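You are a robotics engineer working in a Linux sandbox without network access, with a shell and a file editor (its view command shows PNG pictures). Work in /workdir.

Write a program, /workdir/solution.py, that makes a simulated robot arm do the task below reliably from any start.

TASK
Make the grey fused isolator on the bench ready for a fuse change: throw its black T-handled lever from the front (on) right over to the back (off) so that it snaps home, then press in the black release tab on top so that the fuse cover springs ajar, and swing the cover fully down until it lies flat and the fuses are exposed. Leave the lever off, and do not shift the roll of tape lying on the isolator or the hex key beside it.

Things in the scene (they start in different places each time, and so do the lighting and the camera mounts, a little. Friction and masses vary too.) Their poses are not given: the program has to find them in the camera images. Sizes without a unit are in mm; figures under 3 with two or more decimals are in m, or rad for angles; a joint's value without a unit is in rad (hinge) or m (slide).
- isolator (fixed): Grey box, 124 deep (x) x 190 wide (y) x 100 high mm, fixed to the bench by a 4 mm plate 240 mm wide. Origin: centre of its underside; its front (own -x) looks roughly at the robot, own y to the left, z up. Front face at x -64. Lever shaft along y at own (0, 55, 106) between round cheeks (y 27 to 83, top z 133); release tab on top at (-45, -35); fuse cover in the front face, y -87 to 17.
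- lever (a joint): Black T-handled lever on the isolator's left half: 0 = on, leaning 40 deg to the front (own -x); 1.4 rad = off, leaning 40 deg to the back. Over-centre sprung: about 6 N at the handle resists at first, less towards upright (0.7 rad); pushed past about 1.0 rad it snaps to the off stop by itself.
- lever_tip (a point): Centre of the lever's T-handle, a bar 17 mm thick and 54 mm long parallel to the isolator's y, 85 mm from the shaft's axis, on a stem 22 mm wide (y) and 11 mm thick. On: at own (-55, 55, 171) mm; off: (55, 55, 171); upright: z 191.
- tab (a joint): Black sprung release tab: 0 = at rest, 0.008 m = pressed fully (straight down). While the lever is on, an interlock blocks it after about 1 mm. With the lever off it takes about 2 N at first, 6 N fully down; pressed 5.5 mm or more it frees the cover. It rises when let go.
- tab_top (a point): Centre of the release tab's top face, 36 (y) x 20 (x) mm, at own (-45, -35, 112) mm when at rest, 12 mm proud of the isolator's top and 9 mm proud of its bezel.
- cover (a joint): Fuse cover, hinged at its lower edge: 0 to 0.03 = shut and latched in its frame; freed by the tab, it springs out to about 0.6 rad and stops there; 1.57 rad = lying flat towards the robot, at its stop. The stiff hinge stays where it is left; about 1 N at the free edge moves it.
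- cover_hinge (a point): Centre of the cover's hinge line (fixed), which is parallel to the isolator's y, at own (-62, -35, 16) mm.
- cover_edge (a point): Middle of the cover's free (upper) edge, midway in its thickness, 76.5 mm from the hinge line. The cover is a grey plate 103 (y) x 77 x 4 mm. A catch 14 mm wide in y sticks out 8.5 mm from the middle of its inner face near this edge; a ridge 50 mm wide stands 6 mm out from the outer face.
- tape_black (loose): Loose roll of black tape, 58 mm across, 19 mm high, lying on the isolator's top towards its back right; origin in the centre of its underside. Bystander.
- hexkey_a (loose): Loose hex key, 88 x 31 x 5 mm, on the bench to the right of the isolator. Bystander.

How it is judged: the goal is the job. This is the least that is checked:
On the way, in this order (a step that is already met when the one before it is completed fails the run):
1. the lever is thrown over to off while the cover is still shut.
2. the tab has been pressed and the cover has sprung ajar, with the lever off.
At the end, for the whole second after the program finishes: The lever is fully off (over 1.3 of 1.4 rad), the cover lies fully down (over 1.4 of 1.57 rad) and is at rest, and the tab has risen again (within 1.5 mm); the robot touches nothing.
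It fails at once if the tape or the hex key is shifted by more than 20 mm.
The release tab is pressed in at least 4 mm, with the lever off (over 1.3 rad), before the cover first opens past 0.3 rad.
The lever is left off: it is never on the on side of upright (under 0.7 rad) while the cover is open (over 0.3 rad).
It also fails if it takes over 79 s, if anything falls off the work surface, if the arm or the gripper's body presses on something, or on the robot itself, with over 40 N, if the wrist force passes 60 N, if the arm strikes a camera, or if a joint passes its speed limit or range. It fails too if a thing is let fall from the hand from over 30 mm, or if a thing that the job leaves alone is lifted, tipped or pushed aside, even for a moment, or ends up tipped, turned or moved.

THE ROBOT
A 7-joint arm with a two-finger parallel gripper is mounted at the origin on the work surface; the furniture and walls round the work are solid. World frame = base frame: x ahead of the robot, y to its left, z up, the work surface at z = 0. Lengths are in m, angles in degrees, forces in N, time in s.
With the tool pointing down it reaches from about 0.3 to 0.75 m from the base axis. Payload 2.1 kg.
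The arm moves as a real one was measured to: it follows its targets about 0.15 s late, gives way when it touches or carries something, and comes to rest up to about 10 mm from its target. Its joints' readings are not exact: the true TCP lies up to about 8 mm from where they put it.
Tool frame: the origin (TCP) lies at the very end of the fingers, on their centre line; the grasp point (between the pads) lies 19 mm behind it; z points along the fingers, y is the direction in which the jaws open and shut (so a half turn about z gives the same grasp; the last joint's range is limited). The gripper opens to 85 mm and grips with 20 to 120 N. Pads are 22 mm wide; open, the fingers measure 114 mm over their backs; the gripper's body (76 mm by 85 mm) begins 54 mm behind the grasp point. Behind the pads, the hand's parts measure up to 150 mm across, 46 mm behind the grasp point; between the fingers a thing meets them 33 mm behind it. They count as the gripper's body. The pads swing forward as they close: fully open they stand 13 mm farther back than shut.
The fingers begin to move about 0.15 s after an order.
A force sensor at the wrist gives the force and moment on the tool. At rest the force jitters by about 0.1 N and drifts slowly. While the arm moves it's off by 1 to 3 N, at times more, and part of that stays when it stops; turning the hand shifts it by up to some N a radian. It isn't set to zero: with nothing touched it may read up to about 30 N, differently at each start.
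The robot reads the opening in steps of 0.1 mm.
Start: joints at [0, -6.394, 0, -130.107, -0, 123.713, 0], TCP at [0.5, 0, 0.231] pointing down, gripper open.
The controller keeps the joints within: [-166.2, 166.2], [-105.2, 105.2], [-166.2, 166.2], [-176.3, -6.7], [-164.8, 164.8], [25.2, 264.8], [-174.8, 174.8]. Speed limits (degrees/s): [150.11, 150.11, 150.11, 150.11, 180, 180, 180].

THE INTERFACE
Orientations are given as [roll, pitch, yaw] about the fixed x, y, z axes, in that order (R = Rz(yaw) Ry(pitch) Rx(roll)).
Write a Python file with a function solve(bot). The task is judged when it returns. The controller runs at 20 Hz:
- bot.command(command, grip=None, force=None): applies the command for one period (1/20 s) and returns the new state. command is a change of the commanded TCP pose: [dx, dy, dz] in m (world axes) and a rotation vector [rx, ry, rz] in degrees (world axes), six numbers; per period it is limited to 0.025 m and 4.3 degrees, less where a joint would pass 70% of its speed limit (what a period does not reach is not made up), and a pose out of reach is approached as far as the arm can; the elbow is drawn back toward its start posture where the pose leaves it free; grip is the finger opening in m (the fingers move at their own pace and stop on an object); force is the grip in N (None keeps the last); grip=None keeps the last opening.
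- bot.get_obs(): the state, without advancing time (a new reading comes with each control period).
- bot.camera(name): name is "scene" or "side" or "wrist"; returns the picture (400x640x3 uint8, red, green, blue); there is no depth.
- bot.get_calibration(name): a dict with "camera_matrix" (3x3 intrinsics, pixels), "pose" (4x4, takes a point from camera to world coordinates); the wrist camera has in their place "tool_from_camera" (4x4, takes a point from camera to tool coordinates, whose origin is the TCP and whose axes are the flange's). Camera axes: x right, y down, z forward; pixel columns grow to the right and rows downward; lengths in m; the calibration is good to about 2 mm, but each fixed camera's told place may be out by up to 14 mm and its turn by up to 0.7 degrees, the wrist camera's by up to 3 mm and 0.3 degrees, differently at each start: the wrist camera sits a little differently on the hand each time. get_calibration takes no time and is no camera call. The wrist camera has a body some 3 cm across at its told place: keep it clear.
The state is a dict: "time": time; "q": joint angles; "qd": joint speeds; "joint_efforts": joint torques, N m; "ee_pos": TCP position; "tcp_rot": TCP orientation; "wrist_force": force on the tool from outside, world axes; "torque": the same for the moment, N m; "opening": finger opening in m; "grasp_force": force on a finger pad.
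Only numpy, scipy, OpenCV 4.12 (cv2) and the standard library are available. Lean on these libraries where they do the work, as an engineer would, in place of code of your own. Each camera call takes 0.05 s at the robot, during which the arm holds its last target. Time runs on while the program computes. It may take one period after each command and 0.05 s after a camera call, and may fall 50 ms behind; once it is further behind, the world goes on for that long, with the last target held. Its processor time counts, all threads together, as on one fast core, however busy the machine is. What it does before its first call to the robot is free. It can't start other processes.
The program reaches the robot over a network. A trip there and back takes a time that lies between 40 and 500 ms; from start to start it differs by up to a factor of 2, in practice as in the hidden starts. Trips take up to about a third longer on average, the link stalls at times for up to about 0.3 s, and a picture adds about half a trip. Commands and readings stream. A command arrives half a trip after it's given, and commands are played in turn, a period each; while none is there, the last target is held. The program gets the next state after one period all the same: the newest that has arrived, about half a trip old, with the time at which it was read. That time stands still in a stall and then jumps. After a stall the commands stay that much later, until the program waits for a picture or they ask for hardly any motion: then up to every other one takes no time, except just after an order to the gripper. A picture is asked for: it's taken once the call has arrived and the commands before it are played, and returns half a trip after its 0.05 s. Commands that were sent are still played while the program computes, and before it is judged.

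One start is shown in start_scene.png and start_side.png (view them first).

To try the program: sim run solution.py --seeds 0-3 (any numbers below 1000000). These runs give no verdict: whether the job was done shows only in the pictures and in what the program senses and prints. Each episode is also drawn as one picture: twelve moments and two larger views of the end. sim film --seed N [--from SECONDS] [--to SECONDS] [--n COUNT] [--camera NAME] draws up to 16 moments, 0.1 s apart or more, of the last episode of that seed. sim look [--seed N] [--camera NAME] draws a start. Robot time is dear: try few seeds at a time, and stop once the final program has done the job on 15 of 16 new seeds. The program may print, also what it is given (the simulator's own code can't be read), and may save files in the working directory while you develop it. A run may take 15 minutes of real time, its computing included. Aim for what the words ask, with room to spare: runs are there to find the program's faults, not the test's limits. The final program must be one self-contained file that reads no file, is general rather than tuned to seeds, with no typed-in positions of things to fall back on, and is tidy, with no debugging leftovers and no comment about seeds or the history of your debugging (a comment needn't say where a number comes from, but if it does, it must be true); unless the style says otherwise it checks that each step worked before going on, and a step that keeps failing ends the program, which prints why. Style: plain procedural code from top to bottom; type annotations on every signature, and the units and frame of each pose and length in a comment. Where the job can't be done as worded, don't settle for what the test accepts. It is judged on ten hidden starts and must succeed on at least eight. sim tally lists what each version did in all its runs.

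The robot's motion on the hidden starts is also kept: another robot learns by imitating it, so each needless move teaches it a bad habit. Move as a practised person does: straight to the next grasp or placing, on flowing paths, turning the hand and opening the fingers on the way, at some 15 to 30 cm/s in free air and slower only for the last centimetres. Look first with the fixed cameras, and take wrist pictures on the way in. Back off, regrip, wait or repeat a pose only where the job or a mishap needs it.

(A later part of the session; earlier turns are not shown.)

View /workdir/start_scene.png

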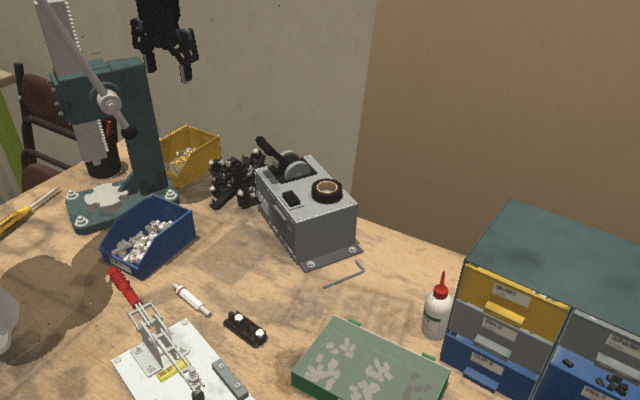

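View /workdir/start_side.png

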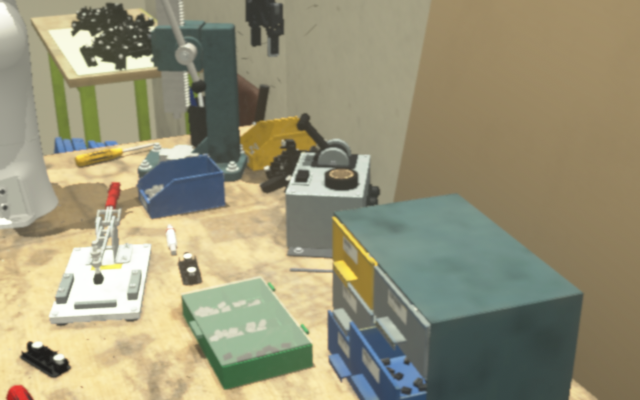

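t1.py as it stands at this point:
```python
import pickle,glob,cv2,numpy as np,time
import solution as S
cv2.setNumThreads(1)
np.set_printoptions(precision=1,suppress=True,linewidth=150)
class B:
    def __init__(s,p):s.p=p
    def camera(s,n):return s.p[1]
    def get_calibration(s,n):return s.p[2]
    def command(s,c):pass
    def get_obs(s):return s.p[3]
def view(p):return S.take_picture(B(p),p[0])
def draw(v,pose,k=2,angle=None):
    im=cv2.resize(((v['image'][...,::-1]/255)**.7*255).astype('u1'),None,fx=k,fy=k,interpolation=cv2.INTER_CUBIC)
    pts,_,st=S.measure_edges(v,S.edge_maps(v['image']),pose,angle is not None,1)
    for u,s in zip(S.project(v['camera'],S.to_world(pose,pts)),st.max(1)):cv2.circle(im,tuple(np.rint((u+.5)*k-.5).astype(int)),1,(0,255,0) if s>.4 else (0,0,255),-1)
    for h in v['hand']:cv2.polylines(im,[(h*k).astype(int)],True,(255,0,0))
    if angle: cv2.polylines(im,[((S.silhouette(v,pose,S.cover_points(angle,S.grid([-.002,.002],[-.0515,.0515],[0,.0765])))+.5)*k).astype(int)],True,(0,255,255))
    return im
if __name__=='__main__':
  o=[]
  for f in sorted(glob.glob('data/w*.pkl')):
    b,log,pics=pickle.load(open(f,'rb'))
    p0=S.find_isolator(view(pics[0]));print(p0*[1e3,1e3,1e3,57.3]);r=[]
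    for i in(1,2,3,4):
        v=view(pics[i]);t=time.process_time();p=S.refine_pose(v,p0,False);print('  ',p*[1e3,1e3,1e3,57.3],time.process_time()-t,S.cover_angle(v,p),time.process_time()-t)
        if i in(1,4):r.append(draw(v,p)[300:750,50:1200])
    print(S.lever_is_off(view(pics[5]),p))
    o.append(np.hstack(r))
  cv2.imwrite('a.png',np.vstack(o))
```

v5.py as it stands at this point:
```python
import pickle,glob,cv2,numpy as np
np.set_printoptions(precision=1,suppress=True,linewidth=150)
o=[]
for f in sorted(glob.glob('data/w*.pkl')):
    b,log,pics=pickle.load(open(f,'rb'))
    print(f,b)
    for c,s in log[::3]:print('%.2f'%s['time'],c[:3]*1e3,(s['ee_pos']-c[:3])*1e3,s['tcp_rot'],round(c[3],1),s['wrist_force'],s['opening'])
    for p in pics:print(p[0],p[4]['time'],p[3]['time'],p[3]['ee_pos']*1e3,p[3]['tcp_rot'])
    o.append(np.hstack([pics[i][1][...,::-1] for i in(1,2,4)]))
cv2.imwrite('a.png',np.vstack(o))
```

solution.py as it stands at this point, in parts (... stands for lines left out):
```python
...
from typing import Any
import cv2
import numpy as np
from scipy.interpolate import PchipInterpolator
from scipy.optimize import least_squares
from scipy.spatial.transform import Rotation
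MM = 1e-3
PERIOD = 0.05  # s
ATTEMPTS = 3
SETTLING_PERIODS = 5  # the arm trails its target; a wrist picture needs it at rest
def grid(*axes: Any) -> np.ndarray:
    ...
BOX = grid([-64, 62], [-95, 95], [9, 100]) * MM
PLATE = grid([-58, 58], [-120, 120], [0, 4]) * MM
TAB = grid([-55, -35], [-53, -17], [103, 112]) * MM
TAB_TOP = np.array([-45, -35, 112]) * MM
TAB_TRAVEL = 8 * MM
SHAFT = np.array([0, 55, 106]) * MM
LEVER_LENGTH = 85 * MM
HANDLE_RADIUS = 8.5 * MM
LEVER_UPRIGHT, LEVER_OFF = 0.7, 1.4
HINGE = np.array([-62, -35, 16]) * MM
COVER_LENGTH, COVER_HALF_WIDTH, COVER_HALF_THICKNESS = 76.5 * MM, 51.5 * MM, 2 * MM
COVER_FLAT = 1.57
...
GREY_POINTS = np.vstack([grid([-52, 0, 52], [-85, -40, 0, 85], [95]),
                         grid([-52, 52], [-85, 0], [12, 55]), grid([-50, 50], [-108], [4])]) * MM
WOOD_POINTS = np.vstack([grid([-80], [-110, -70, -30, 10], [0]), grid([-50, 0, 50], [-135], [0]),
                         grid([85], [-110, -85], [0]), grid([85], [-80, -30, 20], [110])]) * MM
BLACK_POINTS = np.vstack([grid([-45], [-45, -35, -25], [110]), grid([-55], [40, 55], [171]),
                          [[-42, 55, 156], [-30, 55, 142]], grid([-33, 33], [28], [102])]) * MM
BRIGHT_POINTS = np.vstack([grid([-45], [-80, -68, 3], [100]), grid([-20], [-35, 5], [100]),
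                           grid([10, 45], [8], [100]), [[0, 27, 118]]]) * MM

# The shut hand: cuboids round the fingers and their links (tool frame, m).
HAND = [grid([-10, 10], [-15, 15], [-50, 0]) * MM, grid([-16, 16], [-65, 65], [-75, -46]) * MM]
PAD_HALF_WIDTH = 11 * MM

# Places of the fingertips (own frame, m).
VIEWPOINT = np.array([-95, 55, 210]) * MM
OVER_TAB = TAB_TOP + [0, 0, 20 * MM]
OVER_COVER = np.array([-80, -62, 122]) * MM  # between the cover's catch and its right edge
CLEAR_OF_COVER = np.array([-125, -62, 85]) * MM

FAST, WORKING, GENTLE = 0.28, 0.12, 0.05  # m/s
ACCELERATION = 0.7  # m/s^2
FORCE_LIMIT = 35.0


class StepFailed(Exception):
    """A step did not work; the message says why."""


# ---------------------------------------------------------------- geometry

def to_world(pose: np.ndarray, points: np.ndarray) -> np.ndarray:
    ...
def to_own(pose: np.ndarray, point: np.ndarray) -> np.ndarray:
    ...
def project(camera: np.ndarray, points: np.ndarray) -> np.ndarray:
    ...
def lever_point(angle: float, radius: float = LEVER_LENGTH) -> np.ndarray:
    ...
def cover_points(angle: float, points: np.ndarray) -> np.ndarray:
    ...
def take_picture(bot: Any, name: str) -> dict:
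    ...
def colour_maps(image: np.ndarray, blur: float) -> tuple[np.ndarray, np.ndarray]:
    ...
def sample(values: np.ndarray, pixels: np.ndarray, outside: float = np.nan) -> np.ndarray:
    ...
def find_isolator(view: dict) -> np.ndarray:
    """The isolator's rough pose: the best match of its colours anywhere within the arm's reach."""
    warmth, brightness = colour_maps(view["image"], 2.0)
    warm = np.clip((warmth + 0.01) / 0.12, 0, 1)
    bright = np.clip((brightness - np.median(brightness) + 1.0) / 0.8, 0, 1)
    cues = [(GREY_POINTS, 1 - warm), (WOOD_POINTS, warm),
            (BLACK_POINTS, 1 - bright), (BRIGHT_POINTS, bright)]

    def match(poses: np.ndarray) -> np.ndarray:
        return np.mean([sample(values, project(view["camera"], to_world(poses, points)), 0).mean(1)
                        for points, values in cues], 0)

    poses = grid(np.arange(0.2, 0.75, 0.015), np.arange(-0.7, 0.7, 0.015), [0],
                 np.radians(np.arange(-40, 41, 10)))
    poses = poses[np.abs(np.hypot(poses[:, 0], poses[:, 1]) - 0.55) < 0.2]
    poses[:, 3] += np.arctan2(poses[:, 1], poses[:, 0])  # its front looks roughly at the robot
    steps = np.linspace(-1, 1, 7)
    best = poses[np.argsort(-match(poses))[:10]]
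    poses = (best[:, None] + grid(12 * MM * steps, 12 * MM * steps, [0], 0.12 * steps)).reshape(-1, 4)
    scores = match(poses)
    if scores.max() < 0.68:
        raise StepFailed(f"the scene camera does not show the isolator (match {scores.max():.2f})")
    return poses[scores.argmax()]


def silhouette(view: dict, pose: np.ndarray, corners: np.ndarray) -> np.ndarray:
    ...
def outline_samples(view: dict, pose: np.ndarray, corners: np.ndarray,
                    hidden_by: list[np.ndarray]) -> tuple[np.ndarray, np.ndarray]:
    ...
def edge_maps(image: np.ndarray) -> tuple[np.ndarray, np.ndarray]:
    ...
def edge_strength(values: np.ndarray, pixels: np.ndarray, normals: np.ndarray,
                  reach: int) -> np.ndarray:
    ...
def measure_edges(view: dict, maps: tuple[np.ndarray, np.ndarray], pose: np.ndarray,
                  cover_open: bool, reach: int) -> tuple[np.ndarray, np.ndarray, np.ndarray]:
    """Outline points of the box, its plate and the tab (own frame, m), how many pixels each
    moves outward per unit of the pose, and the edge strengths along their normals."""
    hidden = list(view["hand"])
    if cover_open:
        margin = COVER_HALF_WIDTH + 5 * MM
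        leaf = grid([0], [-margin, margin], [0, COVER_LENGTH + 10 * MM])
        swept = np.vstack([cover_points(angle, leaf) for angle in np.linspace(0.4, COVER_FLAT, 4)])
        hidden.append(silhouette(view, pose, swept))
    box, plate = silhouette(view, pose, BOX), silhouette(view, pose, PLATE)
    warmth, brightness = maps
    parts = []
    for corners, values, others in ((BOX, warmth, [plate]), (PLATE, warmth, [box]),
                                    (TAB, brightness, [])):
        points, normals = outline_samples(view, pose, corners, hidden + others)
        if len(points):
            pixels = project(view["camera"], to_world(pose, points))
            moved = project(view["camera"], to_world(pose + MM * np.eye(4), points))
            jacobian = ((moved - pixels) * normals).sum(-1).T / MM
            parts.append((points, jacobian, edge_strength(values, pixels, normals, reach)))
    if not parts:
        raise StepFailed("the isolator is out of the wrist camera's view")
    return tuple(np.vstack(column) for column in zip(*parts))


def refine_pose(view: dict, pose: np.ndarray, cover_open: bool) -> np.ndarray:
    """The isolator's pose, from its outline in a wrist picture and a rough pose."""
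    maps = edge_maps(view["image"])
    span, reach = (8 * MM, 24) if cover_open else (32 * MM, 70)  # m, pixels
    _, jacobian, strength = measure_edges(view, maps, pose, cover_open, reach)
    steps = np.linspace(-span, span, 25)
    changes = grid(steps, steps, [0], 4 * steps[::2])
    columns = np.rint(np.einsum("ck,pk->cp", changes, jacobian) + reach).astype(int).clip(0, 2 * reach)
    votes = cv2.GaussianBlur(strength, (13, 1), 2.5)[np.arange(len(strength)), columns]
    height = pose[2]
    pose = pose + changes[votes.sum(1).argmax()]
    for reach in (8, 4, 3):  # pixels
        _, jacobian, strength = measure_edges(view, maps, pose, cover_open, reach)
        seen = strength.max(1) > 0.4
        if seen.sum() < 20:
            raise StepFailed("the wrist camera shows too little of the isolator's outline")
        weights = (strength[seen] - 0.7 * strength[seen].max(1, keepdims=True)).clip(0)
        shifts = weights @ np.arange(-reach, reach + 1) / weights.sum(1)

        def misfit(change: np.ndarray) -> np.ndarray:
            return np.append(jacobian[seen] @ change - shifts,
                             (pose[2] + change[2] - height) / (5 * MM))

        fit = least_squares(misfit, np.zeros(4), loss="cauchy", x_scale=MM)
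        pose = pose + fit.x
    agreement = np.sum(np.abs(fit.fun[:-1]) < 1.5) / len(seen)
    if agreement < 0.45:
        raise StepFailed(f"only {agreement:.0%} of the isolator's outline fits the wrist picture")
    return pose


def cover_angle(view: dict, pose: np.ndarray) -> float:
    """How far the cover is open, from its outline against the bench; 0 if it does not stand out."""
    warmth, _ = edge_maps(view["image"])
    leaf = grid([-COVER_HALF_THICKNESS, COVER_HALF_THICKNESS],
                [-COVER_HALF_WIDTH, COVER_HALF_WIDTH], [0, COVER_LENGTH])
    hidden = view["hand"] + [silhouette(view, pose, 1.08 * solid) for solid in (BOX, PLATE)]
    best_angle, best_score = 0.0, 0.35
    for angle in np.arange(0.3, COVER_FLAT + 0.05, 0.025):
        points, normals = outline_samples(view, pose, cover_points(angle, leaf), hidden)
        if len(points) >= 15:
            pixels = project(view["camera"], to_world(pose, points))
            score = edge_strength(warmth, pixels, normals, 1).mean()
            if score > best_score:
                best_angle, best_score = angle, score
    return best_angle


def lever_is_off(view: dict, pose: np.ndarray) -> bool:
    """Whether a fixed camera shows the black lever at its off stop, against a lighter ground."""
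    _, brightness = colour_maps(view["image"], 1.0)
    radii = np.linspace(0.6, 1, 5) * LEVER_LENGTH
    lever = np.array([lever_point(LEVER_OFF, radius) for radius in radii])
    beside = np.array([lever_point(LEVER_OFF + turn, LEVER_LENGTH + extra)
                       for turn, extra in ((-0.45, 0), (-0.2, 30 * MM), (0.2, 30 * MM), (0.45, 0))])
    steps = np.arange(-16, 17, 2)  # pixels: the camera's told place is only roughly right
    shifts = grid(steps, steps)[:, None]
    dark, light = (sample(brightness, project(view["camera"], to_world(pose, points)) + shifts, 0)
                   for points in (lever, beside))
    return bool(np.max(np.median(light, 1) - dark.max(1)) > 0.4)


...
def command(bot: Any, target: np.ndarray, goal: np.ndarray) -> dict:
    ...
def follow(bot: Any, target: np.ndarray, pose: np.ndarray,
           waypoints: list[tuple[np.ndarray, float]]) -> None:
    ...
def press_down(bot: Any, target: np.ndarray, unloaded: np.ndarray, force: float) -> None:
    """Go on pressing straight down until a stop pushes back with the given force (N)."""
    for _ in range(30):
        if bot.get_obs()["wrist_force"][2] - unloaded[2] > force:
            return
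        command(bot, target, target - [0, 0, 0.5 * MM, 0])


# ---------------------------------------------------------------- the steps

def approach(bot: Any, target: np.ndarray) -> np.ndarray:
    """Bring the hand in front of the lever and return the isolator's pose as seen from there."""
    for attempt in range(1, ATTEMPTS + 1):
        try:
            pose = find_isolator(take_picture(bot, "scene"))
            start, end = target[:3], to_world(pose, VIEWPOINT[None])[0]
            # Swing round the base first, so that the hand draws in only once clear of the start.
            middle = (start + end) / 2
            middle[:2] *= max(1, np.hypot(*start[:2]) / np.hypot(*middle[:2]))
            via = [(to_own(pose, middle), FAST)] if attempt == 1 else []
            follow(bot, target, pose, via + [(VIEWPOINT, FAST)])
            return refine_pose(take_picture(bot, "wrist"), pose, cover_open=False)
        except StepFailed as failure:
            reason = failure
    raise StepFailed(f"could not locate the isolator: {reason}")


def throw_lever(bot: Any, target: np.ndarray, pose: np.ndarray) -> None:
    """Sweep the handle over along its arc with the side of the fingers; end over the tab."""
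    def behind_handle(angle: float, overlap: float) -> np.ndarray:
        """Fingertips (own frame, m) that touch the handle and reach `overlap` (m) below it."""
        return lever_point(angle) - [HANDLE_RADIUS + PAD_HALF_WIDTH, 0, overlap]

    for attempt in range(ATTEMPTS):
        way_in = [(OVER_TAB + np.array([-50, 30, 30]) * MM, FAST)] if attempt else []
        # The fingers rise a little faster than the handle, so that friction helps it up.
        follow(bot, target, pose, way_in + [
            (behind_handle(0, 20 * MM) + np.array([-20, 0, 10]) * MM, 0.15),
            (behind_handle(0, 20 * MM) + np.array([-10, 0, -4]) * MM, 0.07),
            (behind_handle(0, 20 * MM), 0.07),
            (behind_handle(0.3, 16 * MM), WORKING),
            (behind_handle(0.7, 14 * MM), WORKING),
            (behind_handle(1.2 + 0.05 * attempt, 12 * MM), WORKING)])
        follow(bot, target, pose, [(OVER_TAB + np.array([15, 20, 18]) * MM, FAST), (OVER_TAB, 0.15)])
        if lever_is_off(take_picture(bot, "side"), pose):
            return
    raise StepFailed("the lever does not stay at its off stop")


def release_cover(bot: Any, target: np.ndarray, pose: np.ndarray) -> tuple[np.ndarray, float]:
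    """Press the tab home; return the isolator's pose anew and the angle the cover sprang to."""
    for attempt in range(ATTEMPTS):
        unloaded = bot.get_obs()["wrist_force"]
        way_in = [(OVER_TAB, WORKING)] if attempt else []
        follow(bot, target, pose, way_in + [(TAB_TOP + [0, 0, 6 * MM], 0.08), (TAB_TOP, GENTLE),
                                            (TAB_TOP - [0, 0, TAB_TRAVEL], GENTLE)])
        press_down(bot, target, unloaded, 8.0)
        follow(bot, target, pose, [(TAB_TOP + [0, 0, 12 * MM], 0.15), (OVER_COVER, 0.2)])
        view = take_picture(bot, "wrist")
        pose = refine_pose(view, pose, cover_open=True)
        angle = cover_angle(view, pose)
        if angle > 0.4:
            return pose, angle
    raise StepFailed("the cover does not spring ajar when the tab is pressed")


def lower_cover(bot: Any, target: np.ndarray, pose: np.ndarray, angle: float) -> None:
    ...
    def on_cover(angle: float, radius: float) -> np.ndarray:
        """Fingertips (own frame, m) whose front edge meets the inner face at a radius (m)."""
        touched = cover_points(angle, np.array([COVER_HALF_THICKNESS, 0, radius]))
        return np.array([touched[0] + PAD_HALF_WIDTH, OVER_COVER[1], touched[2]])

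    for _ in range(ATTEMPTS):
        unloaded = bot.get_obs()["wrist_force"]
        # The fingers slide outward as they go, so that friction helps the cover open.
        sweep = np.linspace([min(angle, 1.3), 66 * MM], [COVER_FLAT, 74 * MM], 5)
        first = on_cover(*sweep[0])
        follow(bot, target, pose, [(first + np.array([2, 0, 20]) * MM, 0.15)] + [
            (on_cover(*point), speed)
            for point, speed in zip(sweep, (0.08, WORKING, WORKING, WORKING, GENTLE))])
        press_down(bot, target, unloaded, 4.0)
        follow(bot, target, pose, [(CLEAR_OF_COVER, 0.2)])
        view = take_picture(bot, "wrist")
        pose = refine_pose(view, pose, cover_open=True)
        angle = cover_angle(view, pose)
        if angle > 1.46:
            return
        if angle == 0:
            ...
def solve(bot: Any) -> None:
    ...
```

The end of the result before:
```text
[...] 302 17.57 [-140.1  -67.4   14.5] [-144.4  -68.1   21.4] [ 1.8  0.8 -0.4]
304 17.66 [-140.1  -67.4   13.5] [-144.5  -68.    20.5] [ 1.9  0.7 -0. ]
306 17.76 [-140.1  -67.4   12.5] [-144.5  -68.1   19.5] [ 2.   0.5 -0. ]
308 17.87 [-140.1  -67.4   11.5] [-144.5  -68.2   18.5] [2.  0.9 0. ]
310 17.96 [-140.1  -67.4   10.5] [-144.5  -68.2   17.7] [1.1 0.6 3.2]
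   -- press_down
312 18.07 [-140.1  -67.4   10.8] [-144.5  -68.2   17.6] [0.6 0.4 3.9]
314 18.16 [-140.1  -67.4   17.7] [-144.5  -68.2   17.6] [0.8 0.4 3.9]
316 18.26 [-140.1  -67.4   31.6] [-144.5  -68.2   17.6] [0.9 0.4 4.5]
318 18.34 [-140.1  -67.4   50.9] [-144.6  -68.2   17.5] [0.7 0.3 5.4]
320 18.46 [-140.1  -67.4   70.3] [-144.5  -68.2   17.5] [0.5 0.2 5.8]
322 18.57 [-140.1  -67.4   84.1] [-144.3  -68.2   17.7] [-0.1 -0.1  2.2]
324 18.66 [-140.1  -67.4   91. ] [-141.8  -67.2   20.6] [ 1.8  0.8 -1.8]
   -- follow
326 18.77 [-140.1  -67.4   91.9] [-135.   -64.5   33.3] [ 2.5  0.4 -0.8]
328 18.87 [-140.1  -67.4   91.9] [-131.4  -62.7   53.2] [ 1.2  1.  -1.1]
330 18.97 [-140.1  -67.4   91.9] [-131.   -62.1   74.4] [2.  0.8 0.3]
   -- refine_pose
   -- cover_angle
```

```bash
cd /workdir; cat > t3.py <<'E'
from t1 import *
import sys
o=[]
for f in sys.argv[1:]:
    ev,log,pics=pickle.load(open(f,'rb'))
    ps=[e[2] for e in ev if e[0]=='refine_pose']
    w=[p for p in pics if p[0]=='wrist']
    o.append(np.hstack([draw(view(w[1]),ps[1],1.5,.575),draw(view(w[2]),ps[1],1.5,1.57)]))
cv2.imwrite('a.png',np.vstack(o))
E
python3 t3.py data/r*.pkl
```

View /workdir/a.png

View /workdir/pics/film_11_1.png

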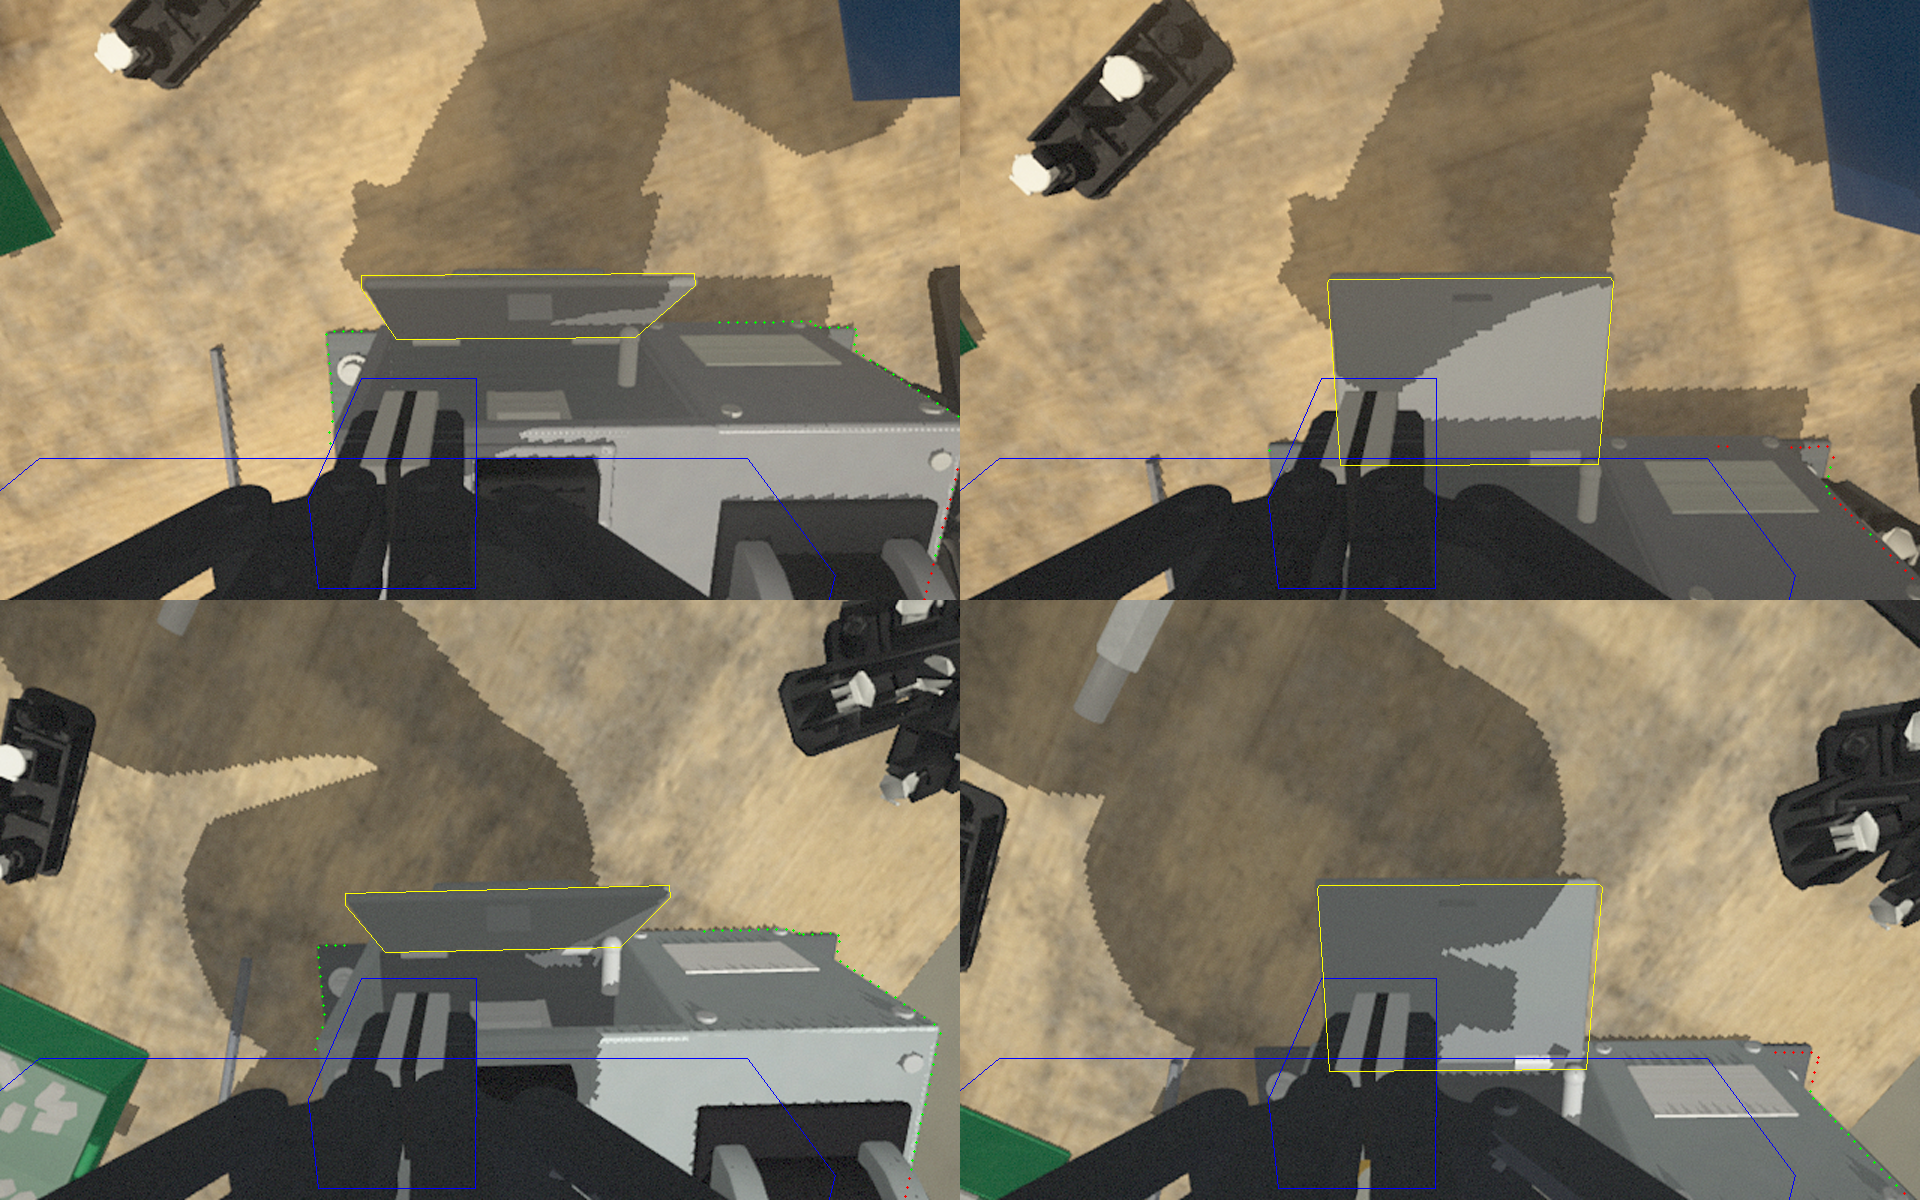

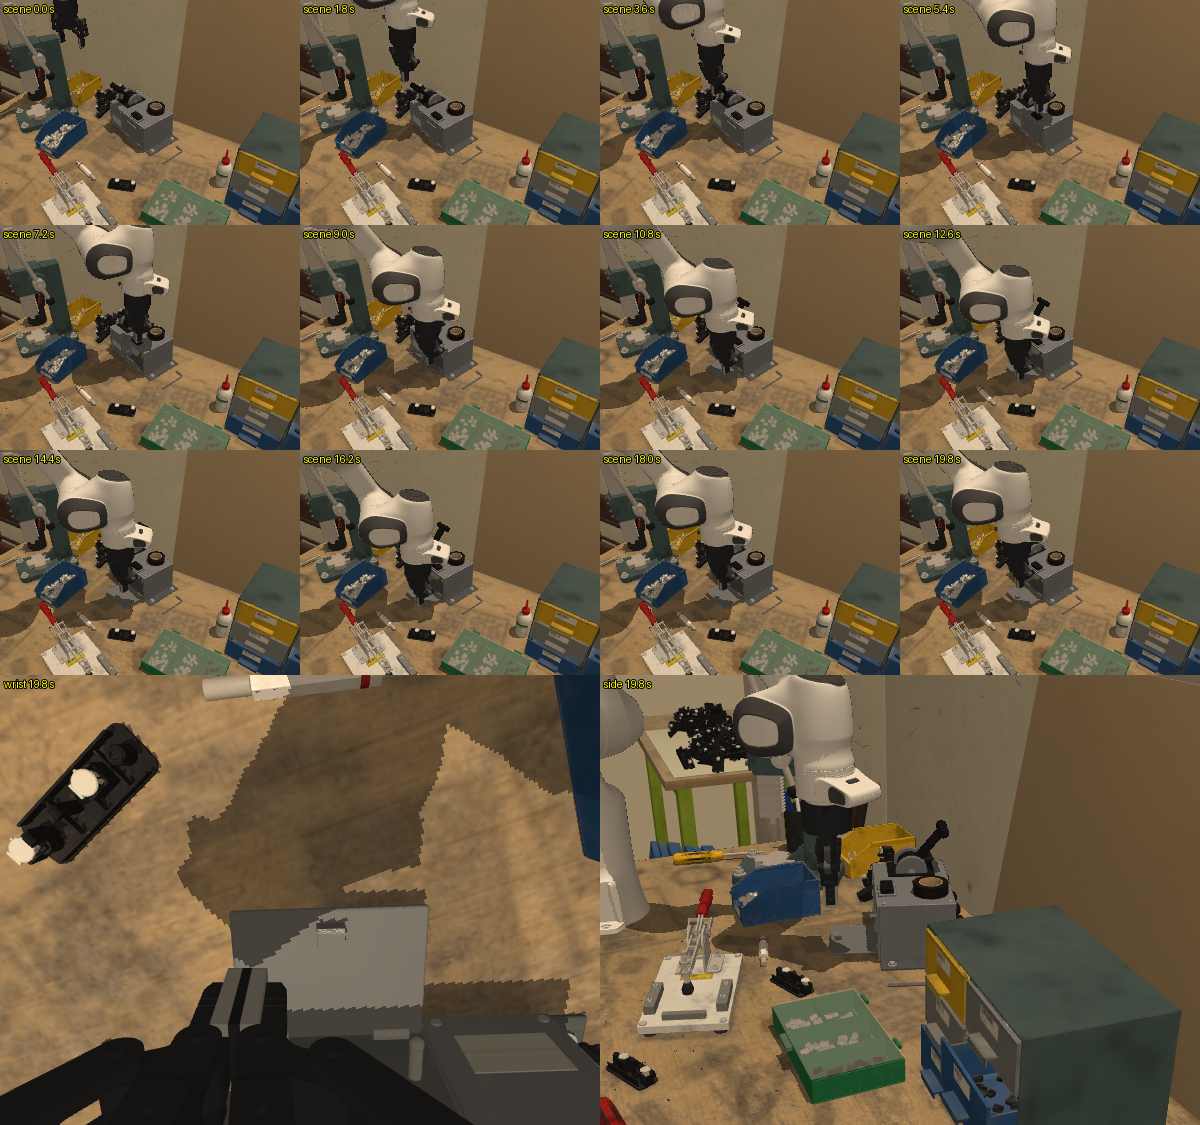

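```bash
cd /workdir; python3 - <<'E'
s=open('solution.py').read()
def rep(a,b):
    global s
    assert s.count(a)==1,a
    s=s.replace(a,b)
rep("CLEAR_OF_COVER = np.array([-125, -62, 85]) * MM","CLEAR_OF_COVER = np.array([-92, -55, 125]) * MM  # the wrist camera sees box and cover from here")
rep("FORCE_LIMIT = 35.0\n","FORCE_LIMIT = 35.0\nGIVE = 5 * MM  # a press aims this far past its stop, since the arm yields\n")
a=s.index("    if not parts:");b=s.index("def cover_angle")
s=s[:a]+'''    return tuple(np.vstack(column) for column in zip(*parts))


def refine_pose(view: dict, guess: np.ndarray, doubt: np.ndarray,
                cover_open: bool) -> np.ndarray | None:
    """The isolator's pose from its outline in a wrist picture, or None if it does not fit.
    `doubt` is the likely error of each part of the guessed pose (m, m, m, rad)."""
    maps = edge_maps(view["image"])
    reach = 70  # pixels
    jacobian, strength = measure_edges(view, maps, guess, cover_open, reach)
    if len(strength) < MIN_EDGE_POINTS:
        return None
    steps = np.linspace(-2.5, 2.5, 25)
    changes = grid(steps, steps, [0], steps[::2]) * doubt
    columns = np.rint(np.einsum("ck,pk->cp", changes, jacobian) + reach).astype(int)
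    smoothed = cv2.GaussianBlur(strength, (13, 1), 2.5)
    votes = smoothed[np.arange(len(strength)), columns.clip(0, 2 * reach)].sum(1)
    pose = guess + changes[votes.argmax()]
    for reach in (8, 4, 3):
        jacobian, strength = measure_edges(view, maps, pose, cover_open, reach)
        seen = strength.max(1) > 0.4
        if seen.sum() < MIN_EDGE_POINTS:
            return None
        weights = (strength[seen] - 0.7 * strength[seen].max(1, keepdims=True)).clip(0)
        shifts = weights @ np.arange(-reach, reach + 1) / weights.sum(1)

        def misfit(change: np.ndarray) -> np.ndarray:
            return np.append(jacobian[seen] @ change - shifts, (pose + change - guess) / doubt)

        fit = least_squares(misfit, np.zeros(4), loss="cauchy", x_scale=MM)
        pose = pose + fit.x
    agreement = np.sum(np.abs(fit.fun[:-4]) < 1.5) / len(seen)
    return pose if agreement > 0.45 else None


'''+s[b:]
rep('''reach: int) -> tuple[np.ndarray, np.ndarray, np.ndarray]:
    """Outline points of the box, its plate and the tab (own frame, m), how many pixels each
    moves outward per unit of the pose, and the edge strengths along their normals."""''','''reach: int) -> tuple[np.ndarray, np.ndarray]:
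    """For points on the outlines of the box, its plate and the tab: how many pixels each moves
    outward per unit of the pose (m or rad), and the edge strengths along its normal."""''')
rep("    parts = []\n","    parts = [(np.empty((0, 4)), np.empty((0, 2 * reach + 1)))]\n")
rep("parts.append((points, jacobian,","parts.append((jacobian,")
rep("# The shut hand:",'''# Likely errors of the isolator's pose (m, m, m, rad) as each camera gives it.
SCENE_DOUBT = np.array([14 * MM, 14 * MM, 5 * MM, 0.05])
WRIST_DOUBT = np.array([3 * MM, 3 * MM, 3 * MM, 0.01])
MIN_EDGE_POINTS = 20

# The shut hand:''')
a=s.index("def approach");b=s.index("def throw_lever")
s=s[:a]+'''def approach(bot: Any, target: np.ndarray) -> np.ndarray:
    """Bring the hand in front of the lever and return the isolator's pose as seen from there."""
    rough = find_isolator(take_picture(bot, "scene"))
    # Swing round the base first, so that the hand draws in only once it is clear of the start.
    middle = (target[:3] + to_world(rough, VIEWPOINT[None])[0]) / 2  # world, m
    middle[:2] *= max(1, np.hypot(*target[:2]) / np.hypot(*middle[:2]))
    for attempt in range(ATTEMPTS):
        way_in = [] if attempt else [(to_own(rough, middle), FAST)]
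        viewpoint = VIEWPOINT + attempt * np.array([5, -30, 15]) * MM
        follow(bot, target, rough, way_in + [(viewpoint, FAST)])
        pose = refine_pose(take_picture(bot, "wrist"), rough, SCENE_DOUBT, cover_open=False)
        if pose is not None:
            return pose
    raise StepFailed("the wrist camera does not find the isolator where the scene camera saw it")


def look_at_cover(bot: Any, pose: np.ndarray) -> tuple[np.ndarray, float]:
    """The isolator's pose, renewed if enough of its outline shows, and the cover's angle."""
    view = take_picture(bot, "wrist")
    renewed = refine_pose(view, pose, WRIST_DOUBT, cover_open=True)
    pose = pose if renewed is None else renewed
    return pose, cover_angle(view, pose)


'''+s[b:]
rep("np.array([-50, 30, 30]) * MM, FAST","np.array([-55, 0, 30]) * MM, FAST")
rep('''(TAB_TOP - [0, 0, TAB_TRAVEL], GENTLE)])
        press_down(bot, target, unloaded, 8.0)''','''(TAB_TOP - [0, 0, TAB_TRAVEL + GIVE], GENTLE)])
        press_down(bot, target, unloaded, 8.0 + 4.0 * attempt)''')
rep('''        view = take_picture(bot, "wrist")
        pose = refine_pose(view, pose, cover_open=True)
        angle = cover_angle(view, pose)
        if angle > 0.4''','''        pose, angle = look_at_cover(bot, pose)
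        if angle > 0.4''')
a=s.index("        sweep = np.linspace");b=s.index("        if angle == 0")
s=s[:a]+'''        sweep = [on_cover(*stage) for stage in
                 np.linspace([min(angle, 1.3), 64 * MM], [COVER_FLAT, 73 * MM], 5)]
        follow(bot, target, pose, [(sweep[0] + np.array([2, 0, 20]) * MM, 0.15),
                                   *zip(sweep, (0.08, WORKING, WORKING, WORKING, GENTLE)),
                                   (sweep[-1] - [0, 0, GIVE], GENTLE)])
        press_down(bot, target, unloaded, 4.0)
        follow(bot, target, pose, [(sweep[-1] + np.array([3, 0, 45]) * MM, FAST),
                                   (CLEAR_OF_COVER, 0.2)])
        pose, angle = look_at_cover(bot, pose)
        if angle > 1.44:
            return
'''+s[b:]
rep("0.5 * MM, 0])","0.6 * MM, 0])")
open('solution.py','w').write(s)
t=open('t1.py').read()
a=t.index("    pts,_,st");b=t.index("    for h in")
t=t[:a]+'''    for c in (S.BOX,S.PLATE,S.TAB):cv2.polylines(im,[((S.silhouette(v,pose,c)+.5)*k).astype(int)],True,(0,255,0))
'''+t[b:]
open('t1.py','w').write(t[:t.index("if __name__")])
E
mv data/r*.pkl data/old; cat solution.py harness.py > dev.py; sim run dev.py --seeds 2-5
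cat > t3.py <<'E'
from t1 import *
import sys
o=[]
for f in sys.argv[1:]:
    ev,log,pics=pickle.load(open(f,'rb'))
    ps=[e[2] for e in ev if e[0]=='refine_pose'];an=[None]+[e[2] for e in ev if e[0]=='cover_angle']
    w=[p for p in pics if p[0]=='wrist']
    sd=[p for p in pics if p[0]=='side'][0]
    o.append(np.hstack([draw(view(w[i]),ps[i] if ps[i] is not None else ps[0],1,an[i])[100:] for i in range(3)]))
cv2.imwrite('a.png',np.vstack(o))
E
python3 t3.py data/r*.pkl
```

View /workdir/a.png

```text
seed 2: ran (12.73 s, 0.05 s of it while the program computed)
  peaks (forces smoothed over 0.04 s; joint_speed as a share of its limit): {'wrist_N': 14.36, 'joint_speed': 0.29}
  printed:
    find_isolator 0.33 [ 0.44   -0.385   0.     -0.9734]
    refine_pose 2.44 [ 0.4533 -0.3991  0.0027 -0.9981]
    lever_is_off 5.53 1.0
    press_down 6.61 
    refine_pose 7.97 [ 0.4552 -0.3985  0.0031 -0.9894]
    cover_angle 7.97 0.55
    press_down 9.73 
    refine_pose 11.32 [ 0.4543 -0.3995  0.0023 -0.983 ]
    cover_angle 11.32 1.6
    Done: the lever is off and the cover lies flat.
    data/r2178041.pkl
seed 3: ran (12.2 s, 0.05 s of it while the program computed)
  peaks (forces smoothed over 0.04 s; joint_speed as a share of its limit): {'wrist_N': 13.86, 'joint_speed': 0.23}
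  printed:
    find_isolator 0.27 [ 0.433  -0.393   0.     -0.5615]
    refine_pose 2.44 [ 0.4395 -0.4068  0.0031 -0.6064]
    lever_is_off 5.42 1.0
    press_down 6.42 
    refine_pose 7.71 [ 0.4397 -0.4051  0.004  -0.6111]
    cover_angle 7.71 0.575
    press_down 9.38 
    refine_pose 10.81 [ 0.4406 -0.4062  0.0037 -0.5918]
    cover_angle 10.81 1.6
    Done: the lever is off and the cover lies flat.
    data/r2178005.pkl
seed 4: ran (13.08 s, 0.09 s of it while the program computed)
  peaks (forces smoothed over 0.04 s; joint_speed as a share of its limit): {'wrist_N': 16.79, 'joint_speed': 0.33}
  printed:
    find_isolator 0.44 [ 0.496  -0.359   0.     -0.9665]
    refine_pose 2.52 [ 5.0360e-01 -3.7020e-01  5.0000e-04 -1.0036e+00]
    lever_is_off 5.82 1.0
    press_down 6.86 
    refine_pose 8.33 [ 0.5052 -0.3686  0.0014 -0.9926]
    cover_angle 8.33 0.6
    press_down 10.03 
    refine_pose 11.64 [ 5.043e-01 -3.694e-01  4.000e-04 -9.853e-01]
    cover_angle 11.64 1.6
    Done: the lever is off and the cover lies flat.
    data/r2178014.pkl
seed 5: ran (12.0 s, 0.07 s of it while the program computed)
  peaks (forces smoothed over 0.04 s; joint_speed as a share of its limit): {'wrist_N': 16.45, 'joint_speed': 0.28}
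  printed:
    find_isolator 0.33 [ 0.492  -0.322   0.     -0.8095]
    refine_pose 2.15 [ 4.925e-01 -3.299e-01 -1.000e-04 -8.468e-01]
    lever_is_off 5.22 1.0
    press_down 6.16 
    refine_pose 7.49 [ 0.4946 -0.3286  0.0021 -0.841 ]
    cover_angle 7.49 0.55
    press_down 9.13 
    refine_pose 10.6 [ 0.4938 -0.3295  0.001  -0.8334]
    cover_angle 10.6 1.6
    Done: the lever is off and the cover lies flat.
    data/r2178040.pkl
seed 2 drawn, picture: /workdir/pics/film_15_2.png
seed 3 drawn, picture: /workdir/pics/film_15_3.png
seed 4 drawn, picture: /workdir/pics/film_15_4.png
seed 5 drawn, picture: /workdir/pics/film_15_5.png
4 run
```

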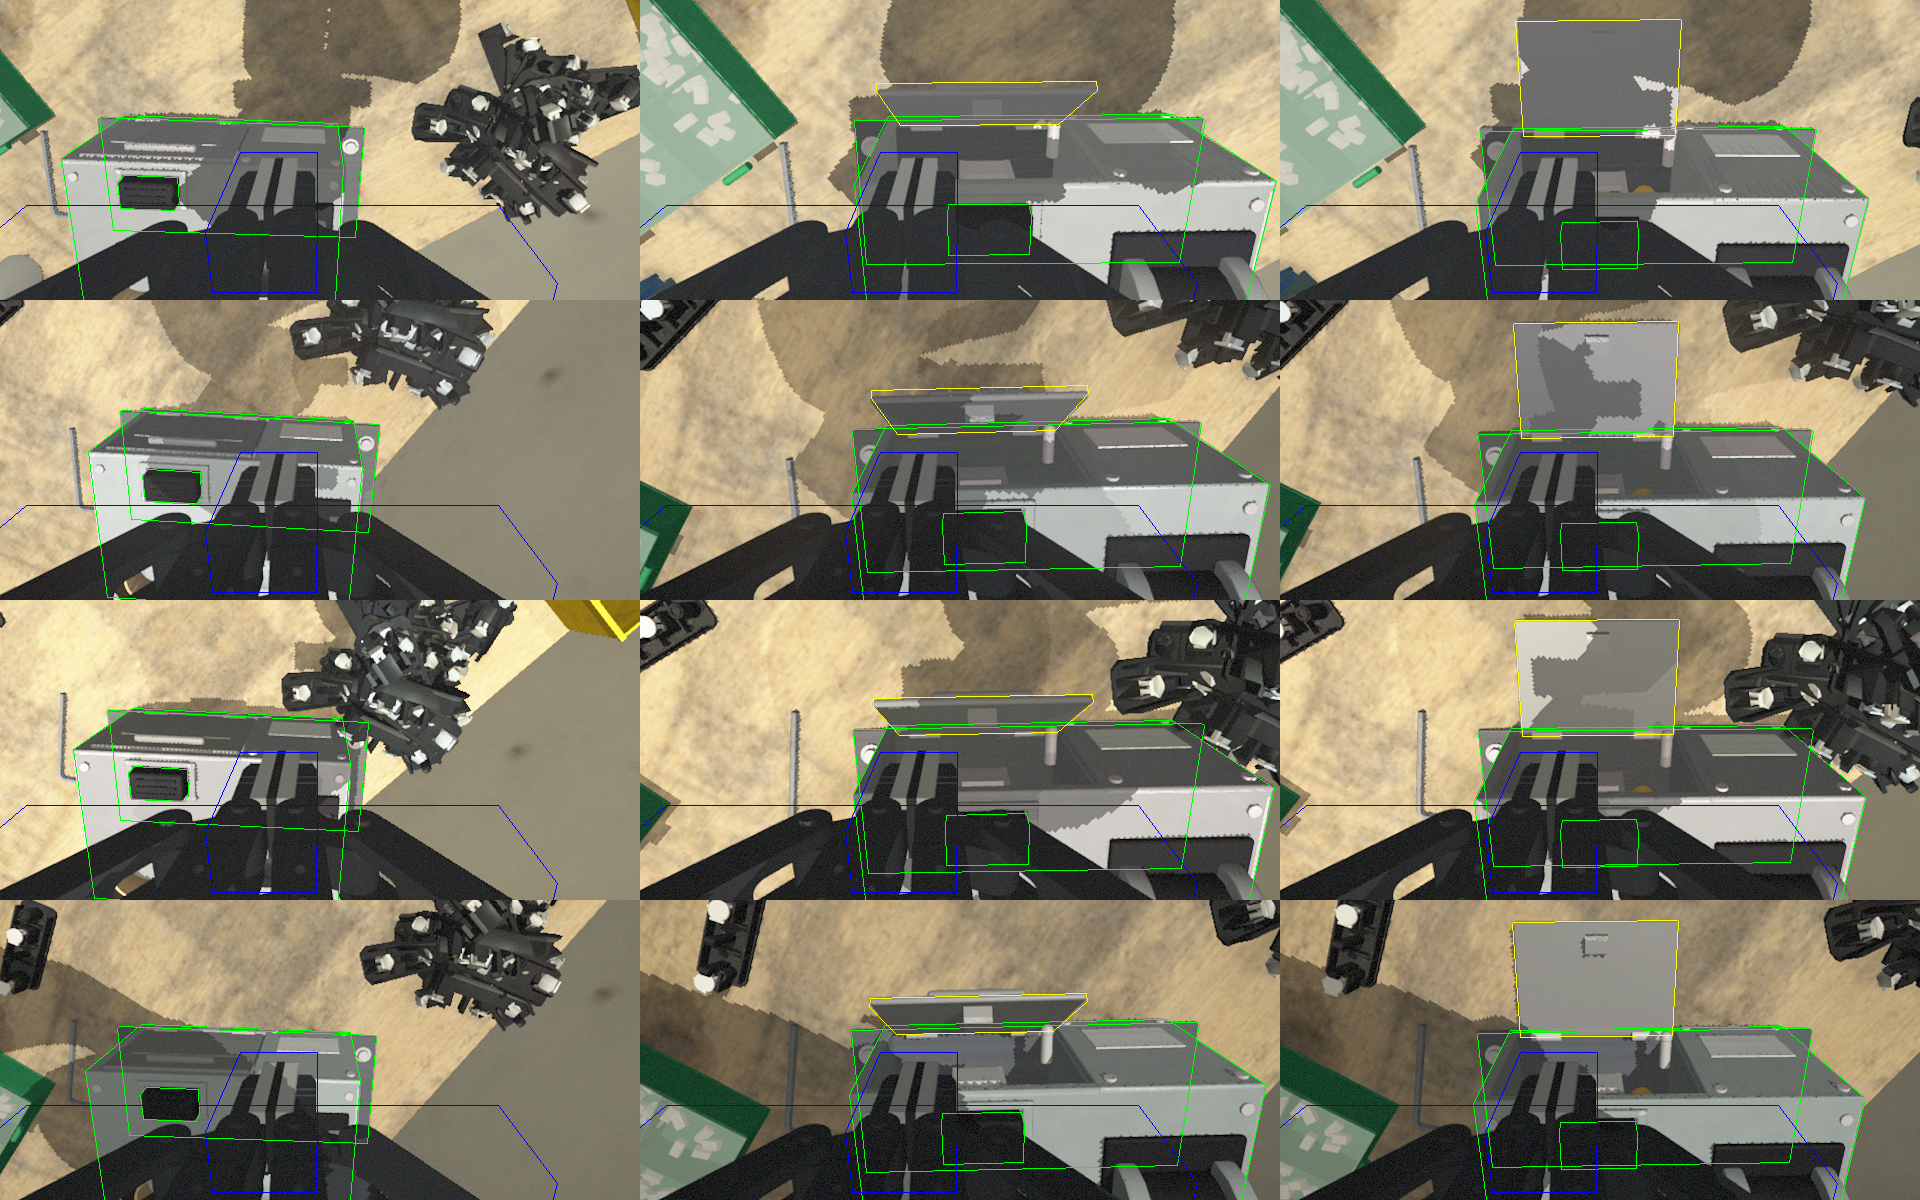

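```bash
cd /workdir; cat > t4.py <<'E'
from t1 import *
import types,sys
np.set_printoptions(precision=2)
src=open('solution.py').read()
src=src.replace("    if scores.max() < 0.68","    print('match %.2f'%scores.max(),end=' ')\n    if scores.max() < 0.68").replace("    return pose if agreement","    print('agree %.2f/%d'%(agreement,len(seen)),end=' ')\n    return pose if agreement").replace("    return best_angle","    print('cover %.2f sc %.2f'%(best_angle,best_score),end=' ')\n    return best_angle").replace("COVER_FLAT + 0.05","COVER_FLAT + 0.3").replace("    return bool(np.max","    print('lever %.2f'%np.max(np.median(light, 1) - dark.max(1)),end=' ')\n    return bool(np.max")
M=types.ModuleType('m');exec(src,M.__dict__)
for f in sys.argv[1:]:
    ev,log,pics=pickle.load(open(f,'rb'))
    p=M.find_isolator(view(pics[0]));p=M.refine_pose(view(pics[1]),p,M.SCENE_DOUBT,False);M.lever_is_off(view(pics[2]),p)
    for k in(3,4):
        p=M.refine_pose(view(pics[k]),p,M.WRIST_DOUBT,True);M.cover_angle(view(pics[k]),p)
    print()
    R=S.Rotation.from_euler('z',-p[3]);fe=[e[1] for e in ev if e[0]=='follow']
    own=np.array([S.to_own(p,s['ee_pos']) for c,s in log])*1e3;F=R.apply(np.array([s['wrist_force'] for c,s in log]))
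    a=pics[2][4];b=pics[3][4];i=a+own[a:b,2].argmin();j=b+own[b:,2].argmin();k=b+np.argmax(own[b:,2]<80)
    print('     lever F',np.linalg.norm(F[pics[1][4]:a]-F[pics[1][4]],axis=1).max().round(1),'xmax',own[pics[1][4]:a,0].max().round(),'tab',own[i].round(),(F[a:b,2]-F[a,2]).max().round(1),'gap',own[k].round(),'sweepF',np.abs(F[b:j,0]-F[b,0]).max().round(1),'stop',own[j].round(),(F[b:,2]-F[b,2]).max().round(1))
if len(sys.argv)<7:
  print('negatives')
  for f in sorted(glob.glob('data/w*.pkl')):
    b,log,pics=pickle.load(open(f,'rb'))
    p=M.find_isolator(view(pics[0]));p=M.refine_pose(view(pics[2]),p,M.SCENE_DOUBT,False);M.lever_is_off(view(pics[5]),p);p=M.refine_pose(view(pics[4]),p,M.WRIST_DOUBT,True);M.cover_angle(view(pics[4]),p);print()
  c=pics[0][2]
  for f in sorted(glob.glob('looks/s*')):M.find_isolator({'image':cv2.imread(f)[...,::-1],'camera':view(pics[0])['camera']})
E
python3 t4.py data/r*.pkl
```

```bash
cd /workdir; sim film --seed 4 --from 2.5 --to 11 --n 16 --camera side
```

```text
match 0.89 agree 0.89/93 lever 1.42 agree 0.75/77 cover 0.58 sc 0.43 agree 0.71/55 cover 1.68 sc 0.54 
     lever F 6.9 xmax 21.0 tab [-52. -35. 105.] 13.6 gap [-93. -57.  77.] sweepF 4.9 stop [-129.  -58.   18.] 11.8
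match 0.84 agree 0.95/103 lever 1.11 agree 0.84/62 cover 0.60 sc 0.47 agree 0.86/56 cover 1.60 sc 0.89 
     lever F 7.1 xmax 23.0 tab [-51. -36. 108.] 17.3 gap [-93. -60.  78.] sweepF 4.5 stop [-126.  -60.   21.] 23.0
match 0.86 agree 0.82/105 lever 1.35 agree 0.79/62 cover 0.55 sc 0.49 agree 0.76/54 cover 1.60 sc 0.83 
     lever F 7.7 xmax 22.0 tab [-52. -37. 107.] 15.7 gap [-90. -60.  79.] sweepF 4.8 stop [-126.  -60.   20.] 16.8
match 0.93 agree 0.99/82 lever 1.52 agree 0.90/62 cover 0.55 sc 0.43 agree 0.89/54 cover 1.60 sc 0.89 
     lever F 6.7 xmax 21.0 tab [-52. -35. 106.] 13.9 gap [-91. -59.  79.] sweepF 4.6 stop [-127.  -59.   19.] 18.3
negatives
match 0.84 agree 0.92/102 lever 0.01 agree 0.86/99 cover 0.00 sc 0.35 
match 0.87 agree 0.85/91 lever 0.02 agree 0.73/90 cover 0.00 sc 0.35 
match 0.93 agree 1.00/77 lever 0.22 agree 0.89/81 cover 0.00 sc 0.35 
match 0.79 match 0.90 match 0.85 match 0.91 match 0.82 match 0.92 match 0.87 match 0.86 match 0.85 match 0.89 match 0.93 match 0.89 match 0.81 match 0.86 match 0.91 match 0.88 match 0.93 match 0.88 match 0.83 match 0.89 match 0.92 match 0.75 match 0.94 match 0.87
```

```text
picture: /workdir/pics/part_0_4.png
```

View /workdir/pics/part_0_4.png

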